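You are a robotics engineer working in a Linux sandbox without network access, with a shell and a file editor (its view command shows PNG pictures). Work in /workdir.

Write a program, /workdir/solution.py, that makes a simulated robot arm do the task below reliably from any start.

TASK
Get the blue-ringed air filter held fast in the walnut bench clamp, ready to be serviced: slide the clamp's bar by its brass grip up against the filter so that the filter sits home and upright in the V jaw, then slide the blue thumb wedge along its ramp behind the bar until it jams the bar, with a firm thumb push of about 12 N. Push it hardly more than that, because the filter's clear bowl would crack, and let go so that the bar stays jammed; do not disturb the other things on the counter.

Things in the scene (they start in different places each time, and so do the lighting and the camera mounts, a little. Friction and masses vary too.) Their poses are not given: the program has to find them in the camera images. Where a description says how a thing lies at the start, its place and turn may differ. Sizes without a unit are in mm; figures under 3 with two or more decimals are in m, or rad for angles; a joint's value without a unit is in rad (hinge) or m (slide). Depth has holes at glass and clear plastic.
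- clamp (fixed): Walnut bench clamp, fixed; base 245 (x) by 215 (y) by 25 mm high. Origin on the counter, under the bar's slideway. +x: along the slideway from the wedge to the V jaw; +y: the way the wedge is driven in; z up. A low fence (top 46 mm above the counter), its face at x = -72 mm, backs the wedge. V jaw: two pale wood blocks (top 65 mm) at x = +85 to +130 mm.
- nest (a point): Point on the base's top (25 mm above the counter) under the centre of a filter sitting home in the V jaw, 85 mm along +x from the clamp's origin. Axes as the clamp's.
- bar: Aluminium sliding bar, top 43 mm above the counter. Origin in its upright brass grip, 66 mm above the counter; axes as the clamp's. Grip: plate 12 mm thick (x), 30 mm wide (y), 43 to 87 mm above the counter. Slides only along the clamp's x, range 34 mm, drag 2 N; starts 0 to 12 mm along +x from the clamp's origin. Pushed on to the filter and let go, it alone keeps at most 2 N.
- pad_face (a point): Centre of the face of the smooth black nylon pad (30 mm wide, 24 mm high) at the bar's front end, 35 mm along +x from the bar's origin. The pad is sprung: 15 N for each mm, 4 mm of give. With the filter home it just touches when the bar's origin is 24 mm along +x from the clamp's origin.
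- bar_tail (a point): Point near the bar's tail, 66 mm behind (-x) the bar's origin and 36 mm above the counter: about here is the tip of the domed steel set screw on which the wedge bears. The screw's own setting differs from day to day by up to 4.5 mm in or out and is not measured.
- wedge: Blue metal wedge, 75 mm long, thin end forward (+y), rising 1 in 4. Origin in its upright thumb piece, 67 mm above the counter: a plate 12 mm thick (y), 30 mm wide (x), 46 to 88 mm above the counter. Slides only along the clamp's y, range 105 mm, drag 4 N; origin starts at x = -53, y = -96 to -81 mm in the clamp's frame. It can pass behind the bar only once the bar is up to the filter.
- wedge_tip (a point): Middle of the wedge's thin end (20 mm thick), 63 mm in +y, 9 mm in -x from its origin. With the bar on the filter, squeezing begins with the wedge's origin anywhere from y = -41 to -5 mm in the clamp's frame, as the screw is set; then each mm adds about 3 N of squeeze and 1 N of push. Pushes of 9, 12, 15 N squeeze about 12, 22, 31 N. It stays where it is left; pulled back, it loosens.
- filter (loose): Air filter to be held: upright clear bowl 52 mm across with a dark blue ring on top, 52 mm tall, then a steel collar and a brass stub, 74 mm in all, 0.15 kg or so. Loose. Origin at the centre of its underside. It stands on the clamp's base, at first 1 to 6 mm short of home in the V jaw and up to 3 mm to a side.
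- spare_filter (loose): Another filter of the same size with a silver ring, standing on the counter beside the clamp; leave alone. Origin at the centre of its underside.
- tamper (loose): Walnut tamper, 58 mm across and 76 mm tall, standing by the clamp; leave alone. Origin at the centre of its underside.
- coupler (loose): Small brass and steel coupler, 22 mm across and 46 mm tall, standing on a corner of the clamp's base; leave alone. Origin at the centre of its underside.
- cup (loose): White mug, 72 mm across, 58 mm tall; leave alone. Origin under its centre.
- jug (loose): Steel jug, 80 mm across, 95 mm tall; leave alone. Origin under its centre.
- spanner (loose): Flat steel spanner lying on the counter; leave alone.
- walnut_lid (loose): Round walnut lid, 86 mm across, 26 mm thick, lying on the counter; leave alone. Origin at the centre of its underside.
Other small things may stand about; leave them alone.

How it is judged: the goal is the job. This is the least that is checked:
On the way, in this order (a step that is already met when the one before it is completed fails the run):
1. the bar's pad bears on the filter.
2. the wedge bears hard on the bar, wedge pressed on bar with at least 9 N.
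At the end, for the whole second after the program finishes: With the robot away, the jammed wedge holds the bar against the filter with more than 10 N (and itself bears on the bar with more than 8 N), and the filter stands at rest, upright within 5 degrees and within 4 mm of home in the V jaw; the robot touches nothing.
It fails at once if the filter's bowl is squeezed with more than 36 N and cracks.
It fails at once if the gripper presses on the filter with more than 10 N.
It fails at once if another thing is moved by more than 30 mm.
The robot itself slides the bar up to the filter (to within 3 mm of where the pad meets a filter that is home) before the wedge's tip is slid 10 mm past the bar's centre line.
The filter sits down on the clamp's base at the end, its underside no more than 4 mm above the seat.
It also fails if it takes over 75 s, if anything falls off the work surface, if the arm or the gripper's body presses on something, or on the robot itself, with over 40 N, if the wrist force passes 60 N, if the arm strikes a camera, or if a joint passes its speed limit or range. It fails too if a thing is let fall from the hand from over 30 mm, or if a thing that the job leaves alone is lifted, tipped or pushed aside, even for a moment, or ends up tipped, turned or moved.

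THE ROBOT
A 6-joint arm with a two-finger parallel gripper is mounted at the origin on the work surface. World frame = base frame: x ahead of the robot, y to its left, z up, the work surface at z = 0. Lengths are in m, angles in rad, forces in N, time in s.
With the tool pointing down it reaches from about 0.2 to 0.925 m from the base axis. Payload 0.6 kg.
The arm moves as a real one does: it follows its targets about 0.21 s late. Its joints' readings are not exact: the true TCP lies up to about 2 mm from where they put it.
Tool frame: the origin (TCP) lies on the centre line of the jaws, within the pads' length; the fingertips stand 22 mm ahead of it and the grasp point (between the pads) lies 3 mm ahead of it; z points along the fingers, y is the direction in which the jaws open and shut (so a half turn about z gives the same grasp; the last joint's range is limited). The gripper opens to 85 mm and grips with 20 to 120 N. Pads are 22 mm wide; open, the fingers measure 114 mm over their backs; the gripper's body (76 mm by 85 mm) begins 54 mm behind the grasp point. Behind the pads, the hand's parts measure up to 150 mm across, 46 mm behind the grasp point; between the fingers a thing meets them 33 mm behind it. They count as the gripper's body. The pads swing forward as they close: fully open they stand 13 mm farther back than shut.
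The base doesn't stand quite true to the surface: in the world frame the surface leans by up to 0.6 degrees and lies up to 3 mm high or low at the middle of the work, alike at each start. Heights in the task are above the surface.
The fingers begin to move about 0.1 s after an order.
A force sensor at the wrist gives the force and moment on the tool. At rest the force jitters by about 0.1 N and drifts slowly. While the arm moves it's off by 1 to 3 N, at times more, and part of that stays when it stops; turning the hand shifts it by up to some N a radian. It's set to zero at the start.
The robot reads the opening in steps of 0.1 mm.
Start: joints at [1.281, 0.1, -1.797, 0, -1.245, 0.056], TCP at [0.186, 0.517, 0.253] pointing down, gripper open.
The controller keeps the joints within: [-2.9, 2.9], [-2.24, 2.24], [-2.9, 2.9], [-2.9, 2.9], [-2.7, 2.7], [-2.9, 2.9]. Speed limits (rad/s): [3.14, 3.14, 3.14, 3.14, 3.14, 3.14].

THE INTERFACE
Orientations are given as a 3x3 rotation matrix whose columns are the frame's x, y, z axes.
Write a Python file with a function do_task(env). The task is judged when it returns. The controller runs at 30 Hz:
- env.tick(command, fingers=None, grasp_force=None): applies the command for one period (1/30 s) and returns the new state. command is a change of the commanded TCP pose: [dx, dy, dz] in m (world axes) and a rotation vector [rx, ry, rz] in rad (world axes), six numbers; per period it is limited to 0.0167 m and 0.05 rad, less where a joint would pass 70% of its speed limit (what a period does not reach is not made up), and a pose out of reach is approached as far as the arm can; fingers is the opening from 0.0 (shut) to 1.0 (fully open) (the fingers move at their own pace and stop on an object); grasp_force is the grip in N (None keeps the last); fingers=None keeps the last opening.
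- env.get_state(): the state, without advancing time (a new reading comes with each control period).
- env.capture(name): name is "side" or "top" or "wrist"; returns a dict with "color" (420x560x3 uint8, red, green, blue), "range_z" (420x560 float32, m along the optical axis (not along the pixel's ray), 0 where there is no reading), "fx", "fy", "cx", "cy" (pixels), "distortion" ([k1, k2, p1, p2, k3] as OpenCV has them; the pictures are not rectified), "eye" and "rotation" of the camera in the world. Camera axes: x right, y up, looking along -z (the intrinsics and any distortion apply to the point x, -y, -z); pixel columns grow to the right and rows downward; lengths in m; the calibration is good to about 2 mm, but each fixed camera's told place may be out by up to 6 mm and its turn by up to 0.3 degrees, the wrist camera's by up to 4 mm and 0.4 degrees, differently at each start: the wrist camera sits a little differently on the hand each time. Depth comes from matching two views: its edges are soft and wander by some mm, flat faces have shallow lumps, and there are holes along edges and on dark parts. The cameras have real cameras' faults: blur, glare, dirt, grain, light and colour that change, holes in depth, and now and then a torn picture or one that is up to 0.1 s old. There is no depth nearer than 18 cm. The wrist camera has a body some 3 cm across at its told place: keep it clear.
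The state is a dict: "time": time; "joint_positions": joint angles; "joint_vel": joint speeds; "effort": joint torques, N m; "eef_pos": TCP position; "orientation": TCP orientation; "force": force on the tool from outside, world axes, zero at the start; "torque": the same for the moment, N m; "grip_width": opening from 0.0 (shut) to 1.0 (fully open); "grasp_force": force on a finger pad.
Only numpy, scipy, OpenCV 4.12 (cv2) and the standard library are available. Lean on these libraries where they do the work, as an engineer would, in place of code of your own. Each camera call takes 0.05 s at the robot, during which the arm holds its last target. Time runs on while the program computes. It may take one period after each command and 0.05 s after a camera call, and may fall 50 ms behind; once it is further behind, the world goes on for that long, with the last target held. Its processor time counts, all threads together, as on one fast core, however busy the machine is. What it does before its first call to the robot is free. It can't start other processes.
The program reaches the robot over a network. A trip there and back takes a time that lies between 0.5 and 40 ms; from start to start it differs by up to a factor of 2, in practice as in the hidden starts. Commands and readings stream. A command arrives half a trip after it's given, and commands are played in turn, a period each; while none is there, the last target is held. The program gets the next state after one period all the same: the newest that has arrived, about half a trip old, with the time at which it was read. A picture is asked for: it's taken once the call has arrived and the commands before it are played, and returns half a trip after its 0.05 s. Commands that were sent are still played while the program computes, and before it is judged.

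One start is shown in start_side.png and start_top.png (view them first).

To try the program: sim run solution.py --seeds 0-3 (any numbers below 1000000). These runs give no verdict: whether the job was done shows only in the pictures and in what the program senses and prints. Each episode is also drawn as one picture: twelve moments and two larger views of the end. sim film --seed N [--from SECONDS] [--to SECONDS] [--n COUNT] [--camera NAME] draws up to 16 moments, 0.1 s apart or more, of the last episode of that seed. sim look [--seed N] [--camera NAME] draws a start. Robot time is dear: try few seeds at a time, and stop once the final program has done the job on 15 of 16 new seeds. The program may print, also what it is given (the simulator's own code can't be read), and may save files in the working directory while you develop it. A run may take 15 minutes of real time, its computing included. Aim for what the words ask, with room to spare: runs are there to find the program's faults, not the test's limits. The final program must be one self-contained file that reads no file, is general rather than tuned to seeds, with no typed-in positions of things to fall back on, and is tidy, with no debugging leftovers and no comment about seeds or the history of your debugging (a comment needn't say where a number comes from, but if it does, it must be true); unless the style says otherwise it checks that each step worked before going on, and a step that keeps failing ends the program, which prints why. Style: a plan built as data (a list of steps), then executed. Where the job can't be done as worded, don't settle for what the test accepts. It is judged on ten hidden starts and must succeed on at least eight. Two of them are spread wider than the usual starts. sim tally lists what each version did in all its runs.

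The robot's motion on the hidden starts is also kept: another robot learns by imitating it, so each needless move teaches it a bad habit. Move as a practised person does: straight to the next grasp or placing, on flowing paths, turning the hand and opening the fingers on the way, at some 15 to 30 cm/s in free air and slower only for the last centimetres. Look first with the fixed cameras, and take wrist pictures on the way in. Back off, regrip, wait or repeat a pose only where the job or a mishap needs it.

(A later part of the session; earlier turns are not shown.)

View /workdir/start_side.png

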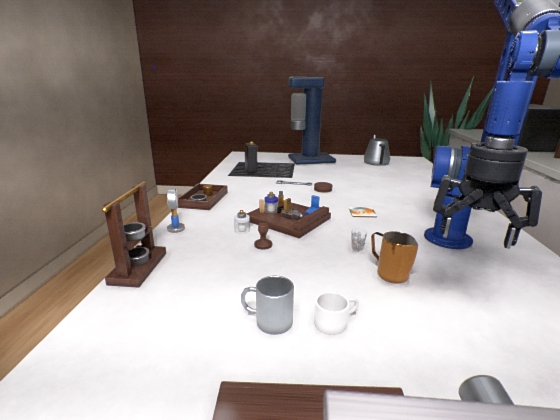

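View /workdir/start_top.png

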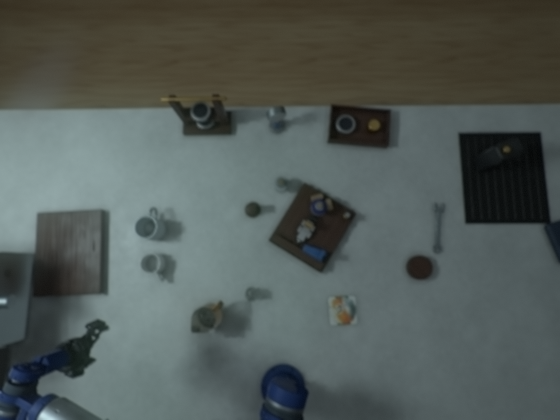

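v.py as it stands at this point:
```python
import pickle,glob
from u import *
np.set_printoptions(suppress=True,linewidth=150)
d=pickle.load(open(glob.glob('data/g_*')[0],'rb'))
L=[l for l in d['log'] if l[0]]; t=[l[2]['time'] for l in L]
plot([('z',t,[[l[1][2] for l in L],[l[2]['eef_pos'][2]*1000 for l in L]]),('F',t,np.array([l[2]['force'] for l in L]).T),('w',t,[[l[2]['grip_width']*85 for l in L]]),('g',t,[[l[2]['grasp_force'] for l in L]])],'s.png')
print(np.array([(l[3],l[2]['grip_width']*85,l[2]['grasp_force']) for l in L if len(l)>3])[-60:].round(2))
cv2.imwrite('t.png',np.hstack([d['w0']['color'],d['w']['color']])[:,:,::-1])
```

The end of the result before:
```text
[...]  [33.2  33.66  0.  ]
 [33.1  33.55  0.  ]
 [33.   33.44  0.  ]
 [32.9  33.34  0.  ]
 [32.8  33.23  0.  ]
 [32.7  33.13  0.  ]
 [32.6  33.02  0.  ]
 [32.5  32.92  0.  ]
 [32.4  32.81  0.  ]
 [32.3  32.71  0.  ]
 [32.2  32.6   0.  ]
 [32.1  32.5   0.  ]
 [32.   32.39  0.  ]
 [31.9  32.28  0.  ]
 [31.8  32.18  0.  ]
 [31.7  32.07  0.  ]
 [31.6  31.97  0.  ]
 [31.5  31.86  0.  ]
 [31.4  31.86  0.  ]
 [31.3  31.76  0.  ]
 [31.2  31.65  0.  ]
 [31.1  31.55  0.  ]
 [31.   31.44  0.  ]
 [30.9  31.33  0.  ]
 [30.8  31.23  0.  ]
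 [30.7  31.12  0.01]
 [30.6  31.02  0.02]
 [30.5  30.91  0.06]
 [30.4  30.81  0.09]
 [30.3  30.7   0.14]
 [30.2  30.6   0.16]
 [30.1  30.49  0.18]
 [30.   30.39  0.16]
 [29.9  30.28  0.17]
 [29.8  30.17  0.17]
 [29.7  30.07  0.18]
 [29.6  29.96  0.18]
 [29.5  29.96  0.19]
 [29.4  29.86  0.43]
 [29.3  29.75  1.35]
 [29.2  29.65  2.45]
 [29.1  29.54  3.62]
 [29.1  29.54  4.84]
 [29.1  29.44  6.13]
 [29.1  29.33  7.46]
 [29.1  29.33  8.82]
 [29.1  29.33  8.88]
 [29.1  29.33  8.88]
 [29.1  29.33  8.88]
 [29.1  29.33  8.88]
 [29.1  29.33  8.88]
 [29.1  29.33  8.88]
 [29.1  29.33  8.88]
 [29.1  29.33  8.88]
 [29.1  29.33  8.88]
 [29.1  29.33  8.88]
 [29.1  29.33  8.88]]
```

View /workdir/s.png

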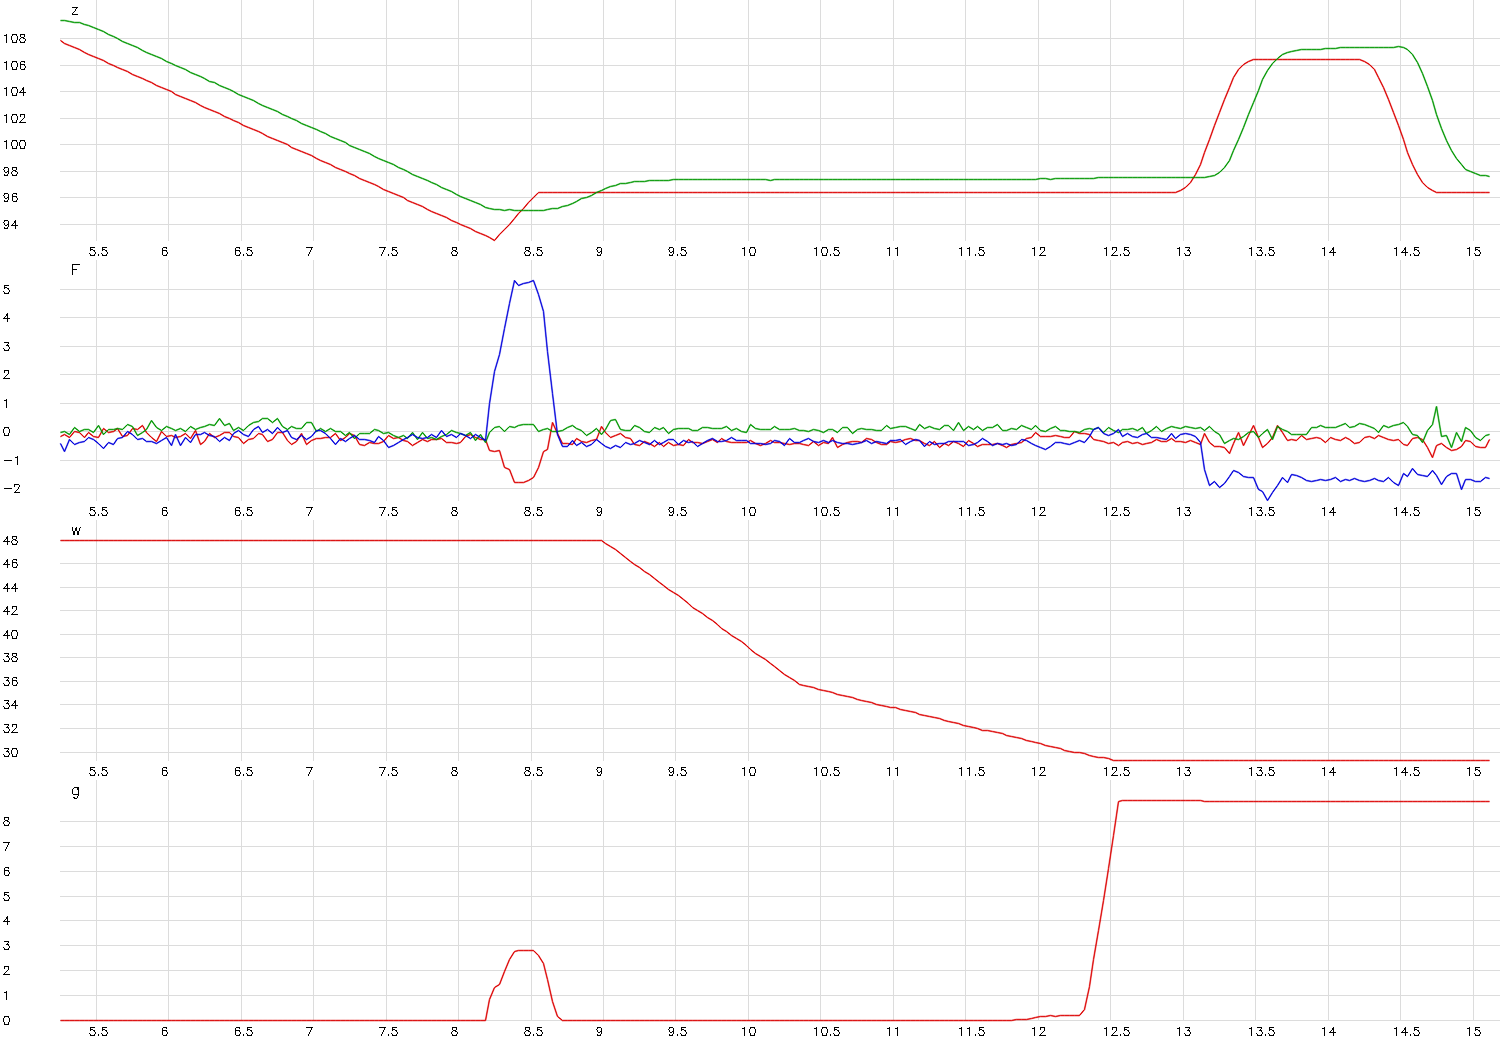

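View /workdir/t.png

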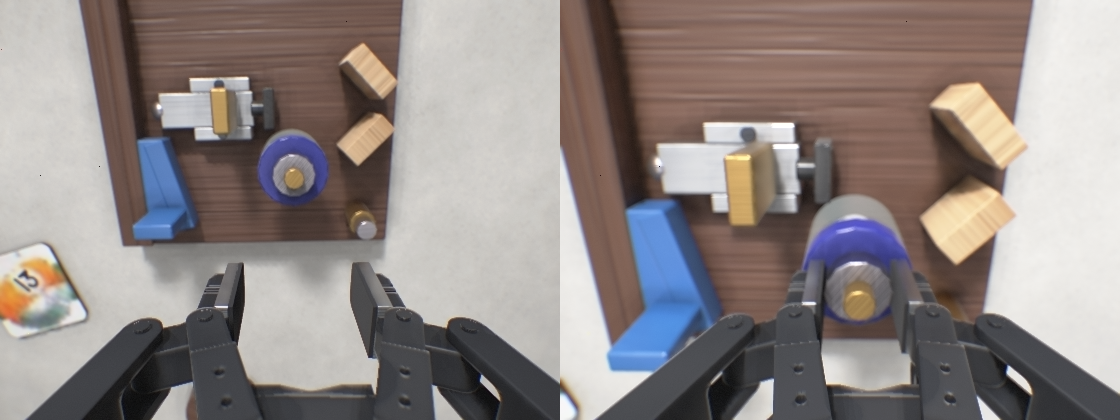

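```bash
cd /workdir; cat > solution.py <<'E'
"""Clamp the air filter: slide the bar up to it, then jam the bar with the wedge.

The shut fingers serve as a thumb for both pushes, and each push ends on the wrist force.
A filter that stands where the bar cannot push it home is first set into the jaw's mouth
with a light pinch on its steel collar.

Lengths are in mm, forces in N, angles in rad. Places are in the clamp's frame unless a
name or a comment says "world".
"""
from dataclasses import dataclass
from typing import Callable

import cv2
import numpy as np
from scipy.interpolate import BSpline
from scipy.ndimage import gaussian_filter, map_coordinates
from scipy.optimize import least_squares
from scipy.spatial.transform import Rotation

MM = 1e-3
DT = 1 / 30

# ---- The clamp and the filter ----
BASE_X, BASE_Y, BASE_TOP = (-100, 145), (-122.5, 92.5), 25
NEST = np.array([85.0, 0.0])
BAR_HOME = 24               # the bar's origin when its pad meets a filter that is home
PLATE_HALF = 6              # half the thickness of the grip and of the thumb piece
WEDGE_X = -53
WEDGE_TIP = 63              # from the wedge's origin to its thin end
WEDGE_BITE = (-41, -5)      # where the wedge's origin may be when squeezing begins
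WEDGE_SQUEEZE_TRAVEL = 8    # from there to a full push
FILTER_TOP = BASE_TOP + 74
COLLAR_WIDTH = 30

# Blocks as (centre x, centre y, length, width, turn in degrees, top), lowest first.
FIXED_BLOCKS = [
    (22.5, -15, 245, 215, 0, BASE_TOP),
    (-3, 0, 46, 46, 0, 43),         # slideway
    (-86, -15, 28, 200, 0, 46),     # fence
    (108, 26, 36, 18, -45, 65),     # V jaw
    (108, -26, 36, 18, 45, 65),
]
SLIDING_BLOCKS = [                  # drawn at the middle of their starting ranges
    (-8, 0, 98, 26, 0, 43),         # bar
    (-57, -63, 30, 75, 0, 46),      # wedge
    (6, 0, 12, 30, 0, 87),          # grip
    (-53, -88, 30, 12, 0, 88),      # thumb piece
]
MAP_HALF = 200              # a height map of the clamp reaches this far from its origin

# ---- The hand ----
FULL_OPENING = 85
FINGER_BACK = 12            # from the TCP to the back of a shut finger
FINGER_EDGE = 11            # from the TCP to the edge of the pads
WRIST_RANGE = 2.6           # how far the last joint is asked to turn, either way
SIGHT_ERROR = 7             # how far from its true place the wrist camera may put a thing

# ---- Heights of the TCP ----
TRAVEL_Z, LOOK_Z, HOP_Z, PINCH_Z, PUSH_Z = 260, 180, 135, 101, 86
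CARRY_Z = PINCH_Z + 70      # the filter's underside clears everything on the clamp

# ---- Speeds (mm/s) and forces ----
CRUISE, ACCELERATION = 280, 600
LOOK_SPEED = 100
BAR_SEATED_FORCE = 6        # well over the drag of the bar and the filter together
WEDGE_FORCE = 12
PINCH_FORCE = 3             # on each pad
BUMP_FORCE = 18             # more than any push here: the hand has run into something


class StepFailed(Exception):
    """A step did not have the result it should have."""


def require(condition, complaint):
    if not condition:
        raise StepFailed(complaint)


# ======================================== Geometry ========================================

def turn(angle):
    """Matrix of a turn in the plane."""
    c, s = np.cos(angle), np.sin(angle)
    return np.array([[c, -s], [s, c]])


def wrap(angle):
    return (angle + np.pi) % (2 * np.pi) - np.pi


@dataclass
class Frame:
    """The clamp's frame: its origin on the counter and its turn about z, in the world."""
    origin: np.ndarray
    yaw: float

    def to_world(self, point):
        return np.r_[self.origin + turn(self.yaw) @ point[:2], point[2]]

    def to_local(self, points):
        xy = (points[..., :2] - self.origin) @ turn(self.yaw)
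        return np.concatenate([xy, points[..., 2:]], axis=-1)

    def axis(self, index):
        """World direction of the frame's x (0) or y (1) axis."""
        return np.r_[turn(self.yaw)[:, index], 0]


# ========================================= Seeing =========================================

def square_grid(half):
    return np.moveaxis(np.mgrid[-half:half + 1, -half:half + 1], 0, -1)


def height_map(blocks):
    """Heights of the blocks on a 1 mm grid about the clamp's origin, indexed [x, y]."""
    grid = square_grid(MAP_HALF)
    heights = np.zeros(grid.shape[:2], np.float32)
    for x, y, length, width, degrees, top in blocks:
        offset = np.abs((grid - (x, y)) @ turn(np.radians(degrees)))
        heights[(offset <= (length / 2, width / 2)).all(axis=-1)] = top
    return heights


SEARCH_MAP = gaussian_filter(height_map(FIXED_BLOCKS + SLIDING_BLOCKS), 3)
FIXED_MAP = height_map(FIXED_BLOCKS)
FIT_MAPS = [gaussian_filter(FIXED_MAP, blur) for blur in (5, 2)]


def height_at(heights, xy):
    return map_coordinates(heights, (xy + MAP_HALF).T, order=1, mode="nearest")


def inside(points, x, y, z=(-np.inf, np.inf)):
    """Which of the points lie within the given ranges."""
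    low, high = np.transpose([x, y, z])
    return ((points > low) & (points < high)).all(axis=1)


def point_cloud(picture, stride):
    """World points of every stride-th pixel that has a depth."""
    depth = picture["range_z"][::stride, ::stride]
    rows, cols = np.nonzero(depth > 0)
    require(len(rows), "the picture has no depth")
    matrix = np.array([[picture["fx"], 0, picture["cx"]], [0, picture["fy"], picture["cy"]], [0, 0, 1]])
    pixels = np.c_[cols, rows].astype(np.float32)[:, None] * stride
    xy = cv2.undistortPoints(pixels, matrix, np.asarray(picture["distortion"]))[:, 0]
    rays = np.c_[xy[:, 0], -xy[:, 1], -np.ones(len(xy))] @ np.asarray(picture["rotation"]).T
    return (picture["eye"] + rays * depth[rows, cols, None]) / MM


def search_clamp(points):
    """Rough frame of the clamp: the best match of its height map ahead of the robot."""
    cell, corner, shape, half, ceiling = 6, np.array([0, -700]), (170, 234), 27, 65
    points = points[np.abs(points[:, 2]) < 150]
    edges = [corner[k] + cell * (np.arange(shape[k] + 1) - 0.5) for k in (0, 1)]
    count, total = (gaussian_filter(np.histogram2d(*points[:, :2].T, edges, weights=weights)[0], 0.6)
                    for weights in (None, np.clip(points[:, 2], -10, ceiling)))
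    seen = (total / (count + 1e-9)).astype(np.float32)
    offsets = square_grid(half).reshape(-1, 2) * cell
    middle = np.mean([BASE_X, BASE_Y], axis=1)

    def match(yaw):
        template = np.minimum(height_at(SEARCH_MAP, offsets @ turn(yaw) + middle), ceiling)
        scores = cv2.matchTemplate(seen, template.reshape(2 * half + 1, -1), cv2.TM_CCOEFF_NORMED)
        place = np.array(np.unravel_index(scores.argmax(), scores.shape))
        return scores.max(), Frame(corner + (place + half) * cell - turn(yaw) @ middle, yaw)

    return max(map(match, np.radians(np.arange(-180, 180, 5))), key=lambda found: found[0])[1]


def fit_clamp(points, guess, depth_noise):
    """Refine the clamp's frame on its fixed parts.

    Returns the frame, and the points on and about the base in that frame. Their heights are
    taken from the counter as the picture shows it, so a late picture from a hand that moves
    straight up or down does no harm.
    """
    local = guess.to_local(points)
    near = inside(local, np.add(BASE_X, (-25, 25)), np.add(BASE_Y, (-25, 25)))
    points, local = points[near], local[near]
    require(len(points) > 2000, "too little of the clamp is in view")
    points[:, 2] -= np.median(local[:, 2] - height_at(FIXED_MAP, local[:, :2]))
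    fixed = points[~inside(local, (-66, -30), (-np.inf, 80)) & (points[:, 2] < 70)]
    fixed = fixed[::len(fixed) // 4000 + 1]

    def misfit(pose, heights):
        return height_at(heights, (fixed[:, :2] - pose[:2]) @ turn(pose[2])) - fixed[:, 2]

    pose = np.r_[guess.origin, guess.yaw]
    for heights in FIT_MAPS:
        pose = least_squares(misfit, pose, args=(heights,), loss="soft_l1", f_scale=4,
                             x_scale=(1, 1, 0.01), ftol=1e-3, max_nfev=10).x
    agreement = np.mean(np.abs(misfit(pose, FIXED_MAP)) < depth_noise)
    require(agreement > 0.7, f"only {agreement:.0%} of the depth fits the clamp's shape")
    frame = Frame(pose[:2], pose[2])
    require(np.linalg.norm(frame.origin - guess.origin) < 25 and abs(frame.yaw - guess.yaw) < 0.12,
            "the clamp is not where it was first seen")
    return frame, frame.to_local(points)


def top_centre(points, thickness):
    """Middle (x, y) and height of the top layer of an upright part; None if it is not seen."""
    if len(points) < 8:
        return None
    top = np.percentile(points[:, 2], 97)
    layer = points[points[:, 2] > top - thickness, :2]
    return np.r_[np.percentile(layer, (4, 96), axis=0).mean(axis=0), top]


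def find_filter(points):
    """Centre and top of the filter: the broadest thing on the base that is taller than the jaw."""
    tall = points[inside(points, BASE_X, BASE_Y, (72, 115))]
    edges = [np.arange(*span, 3) for span in (BASE_X, BASE_Y)]
    density = gaussian_filter(np.histogram2d(*tall[:, :2].T, edges)[0], 5, mode="constant")
    peak = [e[i] + 1.5 for e, i in zip(edges, np.unravel_index(density.argmax(), density.shape))]
    found = top_centre(tall[np.linalg.norm(tall[:, :2] - peak, axis=1) < 24], 15)
    require(found is not None and abs(found[2] - FILTER_TOP) < 11 and found[0] > WEDGE_X + 20,
            "no filter is seen standing upright on the clamp's base")
    return found


def find_bar(points, filter_at):
    """The bar's x, from its grip; None if the grip is hidden."""
    points = points[inside(points, (-15, 45), (-20, 20), (66, 95))]
    grip = top_centre(points[np.linalg.norm(points[:, :2] - filter_at[:2], axis=1) > 29], 6)
    return None if grip is None else grip[0]


def find_wedge(points, bar_x):
    """The wedge's y, from its thumb piece or else its thin end; None if both are hidden."""
    thumb = points[inside(points, (WEDGE_X - 17, WEDGE_X + 17), (-115, 25), (82, 94))]
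    if len(thumb) > 25:
        return top_centre(thumb, 6)[1]
    body = points[inside(points, (-67, -56), BASE_Y, (41, 51))]
    if bar_x is None or bar_x < BAR_HOME - 5:       # the bar's tail lies in the wedge's way
        body = body[body[:, 1] < -11]
    return np.percentile(body[:, 1], 98) - WEDGE_TIP if len(body) > 25 else None


# ========================================= Moving =========================================

def timed_path(controls, cruise, start_speed, end_speed):
    """Points, one per period, along the smooth curve that the control points outline."""
    degree = min(2, len(controls) - 1)
    knots = np.r_[[0] * degree, np.linspace(0, 1, len(controls) - degree + 1), [1] * degree]
    curve = BSpline(knots, np.array(controls), degree)(np.linspace(0, 1, 400))
    chords = np.diff(curve, axis=0)
    steps = np.linalg.norm(chords, axis=1) + 1e-9
    along = np.r_[0, np.cumsum(steps)]
    curvature = np.linalg.norm(np.diff(chords / steps[:, None], axis=0), axis=1) / steps[1:]
    squared = np.r_[start_speed ** 2, np.minimum(cruise ** 2, ACCELERATION / (curvature + 1e-9)),
                    end_speed ** 2]
    ramp = 2 * ACCELERATION * along
    squared = np.minimum.accumulate(squared - ramp) + ramp
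    squared = np.minimum.accumulate((squared + ramp)[::-1])[::-1] - ramp
    speed = np.sqrt(np.maximum(squared, 1))
    times = np.r_[0, np.cumsum(2 * steps / (speed[1:] + speed[:-1]))]
    ticks = np.linspace(0, times[-1], int(times[-1] / DT) + 2)[1:]
    return np.stack([np.interp(ticks, times, curve[:, k]) for k in range(3)], axis=1)


class Arm:
    """The robot, with its commanded pose and speed kept in the world frame."""

    def __init__(self, env):
        self.env = env
        self.state = env.get_state()
        self.target = self.position
        self.orientation = Rotation.from_matrix(self.state["orientation"])
        self.speed = 0.0

    @property
    def position(self):
        return np.asarray(self.state["eef_pos"]) / MM

    @property
    def force(self):
        return np.asarray(self.state["force"])

    @property
    def pad_force(self):
        return self.state["grasp_force"]

    def tick(self, shift=(0, 0, 0), spin=(0, 0, 0), opening=None):
        fingers = None if opening is None else opening / FULL_OPENING
        self.state = self.env.tick(np.r_[np.multiply(shift, MM), spin], fingers)
        self.target = self.target + shift
        self.orientation = Rotation.from_rotvec(spin) * self.orientation
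        self.speed = np.linalg.norm(shift) / DT

    def hold(self, periods, opening=None):
        for _ in range(periods):
            self.tick(opening=opening)

    def follow(self, controls, yaw, opening=None, cruise=CRUISE, end_speed=0):
        """Sweep along a curve while turning the hand to point down with its x axis at yaw."""
        path = timed_path([self.target, *controls], cruise, self.speed, end_speed)
        goal = Rotation.from_euler("xz", [np.pi, yaw])
        spin = (goal * self.orientation.inv()).as_rotvec()
        shares = np.diff((1 - np.cos(np.linspace(0, np.pi, len(path) + 1))) / 2)
        zero, bumps = self.force, 0
        for point, share in zip(path, shares):
            self.tick(point - self.target, spin * share, opening)
            bumps = bumps + 1 if np.linalg.norm(self.force - zero) > BUMP_FORCE else 0
            require(bumps < 3, "the hand ran into something")

    def push(self, direction, speed_at, goal_force, reach):
        """Advance along direction until the force against it reaches goal_force.

        speed_at(travel, force) sets the pace. The sensor is zeroed in the first periods, while
        the hand is slow and has not yet touched; the force reading of that zero is returned.
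        """
        readings, travel, force, zero = [], 0.0, 0.0, None
        while force < goal_force:
            require(travel < reach, f"only {force:.1f} N was met by the end of the stroke")
            step = min(speed_at(travel, force), self.speed + ACCELERATION / 3 * DT) * DT
            self.tick(direction * step)
            travel += step
            readings.append(-self.force @ direction)
            if len(readings) >= 12:
                zero = np.median(readings[4:12])
                force = np.median(readings[-3:]) - zero
        return zero


# ========================================= The job ========================================

class Job:
    """The arm and what is known of the scene, with the plan's actions and checks."""

    def __init__(self, env):
        self.env = env
        self.arm = Arm(env)
        self.clamp = self.filter_at = self.bar_x = self.wedge_y = None
        self.hand_turn = self.push_force = None

    @property
    def hand(self):
        """Where the TCP is."""
        return self.clamp.to_local(self.arm.position)

    @property
    def target(self):
        """Where the TCP was last sent."""
        return self.clamp.to_local(self.arm.target)

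    def move(self, *controls, **options):
        controls = [self.clamp.to_world(np.array(point, float)) for point in controls]
        self.arm.follow(controls, self.clamp.yaw + self.hand_turn, **options)

    def observe(self, points, guess, depth_noise):
        clamp, local = fit_clamp(points, guess, depth_noise)
        self.clamp, self.filter_at = clamp, find_filter(local)
        self.bar_x = find_bar(local, self.filter_at)
        self.wedge_y = find_wedge(local, self.bar_x)

    def look(self):
        self.observe(point_cloud(self.env.capture("wrist"), 2), self.clamp, depth_noise=4)

    def look_from(self, x, y, opening):
        """Swing in to come straight down over (x, y), taking a wrist picture on the way down."""
        here, goal = self.target, np.array([x, y, LOOK_Z])
        if here[2] < LOOK_Z - 1:
            self.move((*here[:2], LOOK_Z - 30), (*here[:2], LOOK_Z), goal)
            self.arm.hold(9, opening)
        elif np.linalg.norm(here - goal) > 30:
            over = np.array([x, y, TRAVEL_Z])
            lead_in = over + 0.25 * np.r_[here[:2] - over[:2], 0]
            self.move(lead_in, over, (x, y, LOOK_Z + 1), goal, opening=opening, end_speed=LOOK_SPEED)
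        else:
            self.arm.hold(9, opening)
        self.look()

    # ---- Finding the clamp ----

    def survey(self):
        points = point_cloud(self.env.capture("top"), 1)
        self.observe(points, search_clamp(points), depth_noise=8)
        # The pads' edges face along the wedge's stroke, either way round as the wrist allows.
        x, y, _ = self.clamp.to_world(np.array([WEDGE_X, BASE_Y[0], 0]))
        last_joint = wrap(np.arctan2(y, x) - self.clamp.yaw - np.pi / 2)
        self.hand_turn = np.pi / 2 if abs(last_joint) < WRIST_RANGE else -np.pi / 2

    def check_bar_seen(self):
        require(self.bar_x is not None, "the bar's grip is not seen")

    # ---- A filter that stands out of the jaw's mouth ----

    def filter_astray(self):
        x, y = self.filter_at[:2] - NEST
        return abs(y) > 9 or not -25 < x < 8

    def look_at_filter(self):
        bar_x = self.bar_x
        self.look_from(*self.filter_at[:2], opening=COLLAR_WIDTH + 16)
        if self.bar_x is None:
            self.bar_x = bar_x

    def pinch_filter(self):
        """Close on the collar by position: the gripper's own least grip is too hard for the filter."""
        x, y = self.filter_at[:2]
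        opening = COLLAR_WIDTH + 16
        self.move((x, y, HOP_Z), (x, y, PINCH_Z + 10), (x, y, PINCH_Z), opening=opening, cruise=120)
        self.arm.hold(4)
        while self.arm.pad_force < 1 and opening > COLLAR_WIDTH - 3:
            opening -= np.clip((opening - COLLAR_WIDTH - 0.5) / 5, 0.035, 0.8)
            self.arm.tick(opening=opening)
        self.arm.hold(5)
        pad_stiffness = 13
        self.arm.hold(4, opening + (self.arm.pad_force - PINCH_FORCE) / pad_stiffness)

    def check_filter_held(self):
        require(self.arm.pad_force > PINCH_FORCE / 2, "the filter's collar is not between the pads")

    def carry_filter(self):
        """Lift the filter over the clamp's parts and stand it midway between the pad and the jaw."""
        x, y, z = self.target
        goal_x = NEST[0] - (BAR_HOME - self.bar_x) / 2
        self.move((x, y, CARRY_Z - 25), (x, y, CARRY_Z + 5), (goal_x, 0, CARRY_Z + 5),
                  (goal_x, 0, CARRY_Z - 25), (goal_x, 0, z + 12), cruise=150, end_speed=30)
        self.move((goal_x, 0, z), cruise=30)
        self.arm.hold(8)

    def release_filter(self):
        self.arm.hold(7, opening=COLLAR_WIDTH + 12)

    def check_filter_released(self):
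        require(self.arm.pad_force < 0.5, "the pads still touch the filter")

    # ---- The bar ----

    def behind_grip(self):
        return self.bar_x - PLATE_HALF - FINGER_BACK - SIGHT_ERROR - 2

    def look_at_bar(self):
        self.look_from(self.target[0] if self.bar_x is None else self.behind_grip(), 0, opening=0)

    def check_ready_to_clamp(self):
        self.check_bar_seen()
        require(self.wedge_y is not None, "the wedge is not seen")
        require(not self.filter_astray(), "the filter is not in the jaw's mouth")

    def slide_bar(self):
        start = self.behind_grip()
        self.move((start, 0, HOP_Z + 10), (start, 0, PUSH_Z + 10), (start, 0, PUSH_Z), opening=0)
        stroke = BAR_HOME - PLATE_HALF - FINGER_BACK - start

        def speed_at(travel, _force):
            return np.clip(8 + 8 * (stroke - SIGHT_ERROR + 2 - travel), 8, 40)

        self.arm.push(self.clamp.axis(0), speed_at, BAR_SEATED_FORCE, stroke + SIGHT_ERROR + 5)
        self.bar_x = self.hand[0] + FINGER_BACK + PLATE_HALF

    def check_bar_home(self):
        require(abs(self.bar_x - BAR_HOME) < SIGHT_ERROR + 1,
                f"the bar stopped at {self.bar_x:.0f} mm, not at {BAR_HOME} mm")

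    # ---- The wedge ----

    def jam_wedge(self):
        contact = PLATE_HALF + FINGER_EDGE
        start = self.wedge_y - contact - SIGHT_ERROR - 4
        x, y, _ = self.target
        landing = (WEDGE_X, start, PUSH_Z + 10), (WEDGE_X, start, PUSH_Z)
        if x > WEDGE_X + 20:        # from the bar, over the thumb piece
            self.move((x - 12, y, PUSH_Z + 3), (x - 18, y - 15, HOP_Z), (WEDGE_X, start, HOP_Z), *landing)
        else:
            self.move(*landing)
        free_run = WEDGE_BITE[0] - contact - start
        longest = WEDGE_BITE[1] + WEDGE_SQUEEZE_TRAVEL - contact - start

        def speed_at(travel, force):
            """Brisk where the wedge cannot bite yet, then slower as the force builds."""
            return np.clip(max(6 * (free_run - travel), 2.2 * (WEDGE_FORCE - force)), 3, 70)

        direction = self.clamp.axis(1)
        zero = self.arm.push(direction, speed_at, WEDGE_FORCE - 0.4, longest + SIGHT_ERROR + 6)
        readings = []
        for _ in range(7):          # the arm catches up with its target
            self.arm.tick()
            readings.append(-self.arm.force @ direction - zero)
        self.push_force = np.mean(readings[-4:])
        self.wedge_y = self.hand[1] + contact

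    def check_wedge_jammed(self):
        require(self.wedge_y > WEDGE_BITE[0] - SIGHT_ERROR,
                f"the wedge stuck at {self.wedge_y:.0f} mm, before it was behind the bar")
        require(self.push_force > WEDGE_FORCE - 2, f"the push fell back to {self.push_force:.1f} N")

    def withdraw(self):
        x, y, z = self.target
        if z < LOOK_Z:
            self.move((x, y - 14, z), (x, y - 14, z + 30), (x, y - 14, LOOK_Z + 20))
        self.arm.hold(3)
        self.look()

    def check_clamped(self):
        self.check_bar_seen()
        require(abs(self.bar_x - BAR_HOME) < 4, f"the bar stands at {self.bar_x:.0f} mm, off the filter")
        require(self.wedge_y is not None and self.wedge_y > WEDGE_BITE[0],
                "the wedge is not seen behind the bar")
        off_home = np.linalg.norm(self.filter_at[:2] - NEST)
        require(off_home < 4, f"the filter stands {off_home:.1f} mm from home")
        require(abs(self.filter_at[2] - FILTER_TOP) < 4, "the filter does not sit down on the base")


@dataclass
class Step:
    name: str
    act: Callable
    check: Callable
    needed: Callable = lambda: True
    retry_from: str = ""        # the step to go back to on a failure; by default this one
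    tries: int = 3


def build_plan(job):
    astray = job.filter_astray
    return [
        Step("find the clamp", job.survey, job.check_bar_seen, tries=5),
        Step("look at the stray filter", job.look_at_filter, job.check_bar_seen, astray),
        Step("pinch the filter's collar", job.pinch_filter, job.check_filter_held, astray,
             retry_from="look at the stray filter"),
        Step("stand the filter before the jaw", job.carry_filter, job.check_filter_held, astray, tries=1),
        Step("let go of the filter", job.release_filter, job.check_filter_released, astray,
             retry_from="let go of the filter"),
        Step("look at the bar and the wedge", job.look_at_bar, job.check_ready_to_clamp,
             retry_from="look at the stray filter", tries=5),
        Step("slide the bar up to the filter", job.slide_bar, job.check_bar_home,
             retry_from="look at the bar and the wedge"),
        Step("jam the wedge", job.jam_wedge, job.check_wedge_jammed),
        Step("let go and inspect", job.withdraw, job.check_clamped),
    ]


def execute(plan):
    """Run the steps in turn; returns whether all of them worked."""
    names = [step.name for step in plan]
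    failures = dict.fromkeys(names, 0)
    index = 0
    while index < len(plan):
        step = plan[index]
        try:
            if step.needed():
                step.act()
                step.check()
            index += 1
        except StepFailed as why:
            failures[step.name] += 1
            if failures[step.name] >= step.tries:
                print(f"Stopped: could not {step.name}: {why}.")
                return False
            print(f"Trying again to {step.name}: {why}.")
            index = names.index(step.retry_from or step.name)
    return True


def do_task(env):
    job = Job(env)
    if execute(build_plan(job)):
        x, y = job.filter_at[:2] - NEST
        print(f"Clamped with a push of {job.push_force:.1f} N: filter ({x:.1f}, {y:.1f}) mm from home, "
              f"bar at {job.bar_x:.1f} mm, wedge at {job.wedge_y:.1f} mm.")
E
cat > v.py <<'E'
import pickle,glob,time
from solution import *
np.set_printoptions(precision=1,suppress=True)
def parts(L):
    f=find_filter(L);b=find_bar(L,f);return f,b and round(b,1),find_wedge(L,b)
for f in sorted(glob.glob('data/start_*')):
    d=pickle.load(open(f,'rb')); P=point_cloud(d['top'],1); fr,L=fit_clamp(P,search_clamp(P),8); print(parts(L))
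for f in sorted(glob.glob('data/h_*')):
    d=pickle.load(open(f,'rb')); P=point_cloud(d['top'],1); g,L=fit_clamp(P,search_clamp(P),8); print('top',parts(L))
    for k in (0,1,2):
        t=time.process_time();fr,L=fit_clamp(point_cloud(d['w'][k][1],2),g,4); print('   ',parts(L),time.process_time()-t)
for f in sorted(glob.glob('data/e_*')):
    d=pickle.load(open(f,'rb'));fr,L=fit_clamp(point_cloud(d['w'],2),Frame(*d['fr']),4); print('end',parts(L))
E
OMP_NUM_THREADS=1 python3 v.py
```

```text
(array([82.2, -0.1, 95.1]), np.float64(6.4), np.float64(-88.38828223683387))
(array([ 51.1, -43.2,  92.9]), np.float64(5.1), np.float64(-91.37316552185595))
(array([80. , -1.9, 96.7]), np.float64(2.2), np.float64(-94.61108481843762))
(array([83.7,  1.1, 94.4]), np.float64(8.5), np.float64(-92.86974436634273))
(array([86.9, -2.1, 94.4]), np.float64(6.6), np.float64(-88.68963724659919))
(array([84.7, -0.2, 95.3]), np.float64(11.3), np.float64(-104.89434382893904))
(array([79.8, -1.7, 98.3]), np.float64(9.7), np.float64(-97.74352541672273))
(array([83.1,  0.4, 97.6]), np.float64(8.2), np.float64(-103.83346534475118))
top (array([ 51.1, -43.2,  92.9]), np.float64(5.1), np.float64(-91.37316552185595))
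    (array([ 50.8, -43.3,  98.3]), np.float64(3.3), np.float64(-84.766776426152)) 0.018940999999999875
    (array([ 51. , -41.3,  98.6]), np.float64(3.3), np.float64(-85.32821127104462)) 0.020926529999999888
    (array([ 52. , -44.5,  98.4]), np.float64(4.0), np.float64(-83.94344388055723)) 0.02135935
top (array([86.9, -2.1, 94.4]), np.float64(6.6), np.float64(-88.68963724659919))
    (array([81.2, -0.1, 98.3]), np.float64(5.8), np.float64(-85.0487683108557)) 0.02044014999999999
    (array([80.1,  0.2, 98.7]), np.float64(5.2), np.float64(-86.71644516794098)) 0.021440909999999924
    (array([82.5, -0.6, 98.6]), np.float64(7.3), np.float64(-85.58632620584464)) 0.020210749999999944
top (array([83.7,  1.1, 94.4]), np.float64(8.5), np.float64(-92.86974436634273))
    (array([81.8,  1.4, 99.2]), np.float64(6.4), np.float64(-87.07277369306584)) 0.01939913999999998
    (array([81. ,  1.6, 99.3]), np.float64(5.9), np.float64(-87.96155538699816)) 0.022975169999999823
    (array([82.6,  0.4, 99.3]), np.float64(7.2), np.float64(-87.4209734146713)) 0.02106817999999988
end (array([83.3,  0. , 99.2]), np.float64(24.7), np.float64(-17.988667710659055))
end (array([83.8, -0.5, 99.7]), np.float64(24.6), np.float64(-4.988034634109144))
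```

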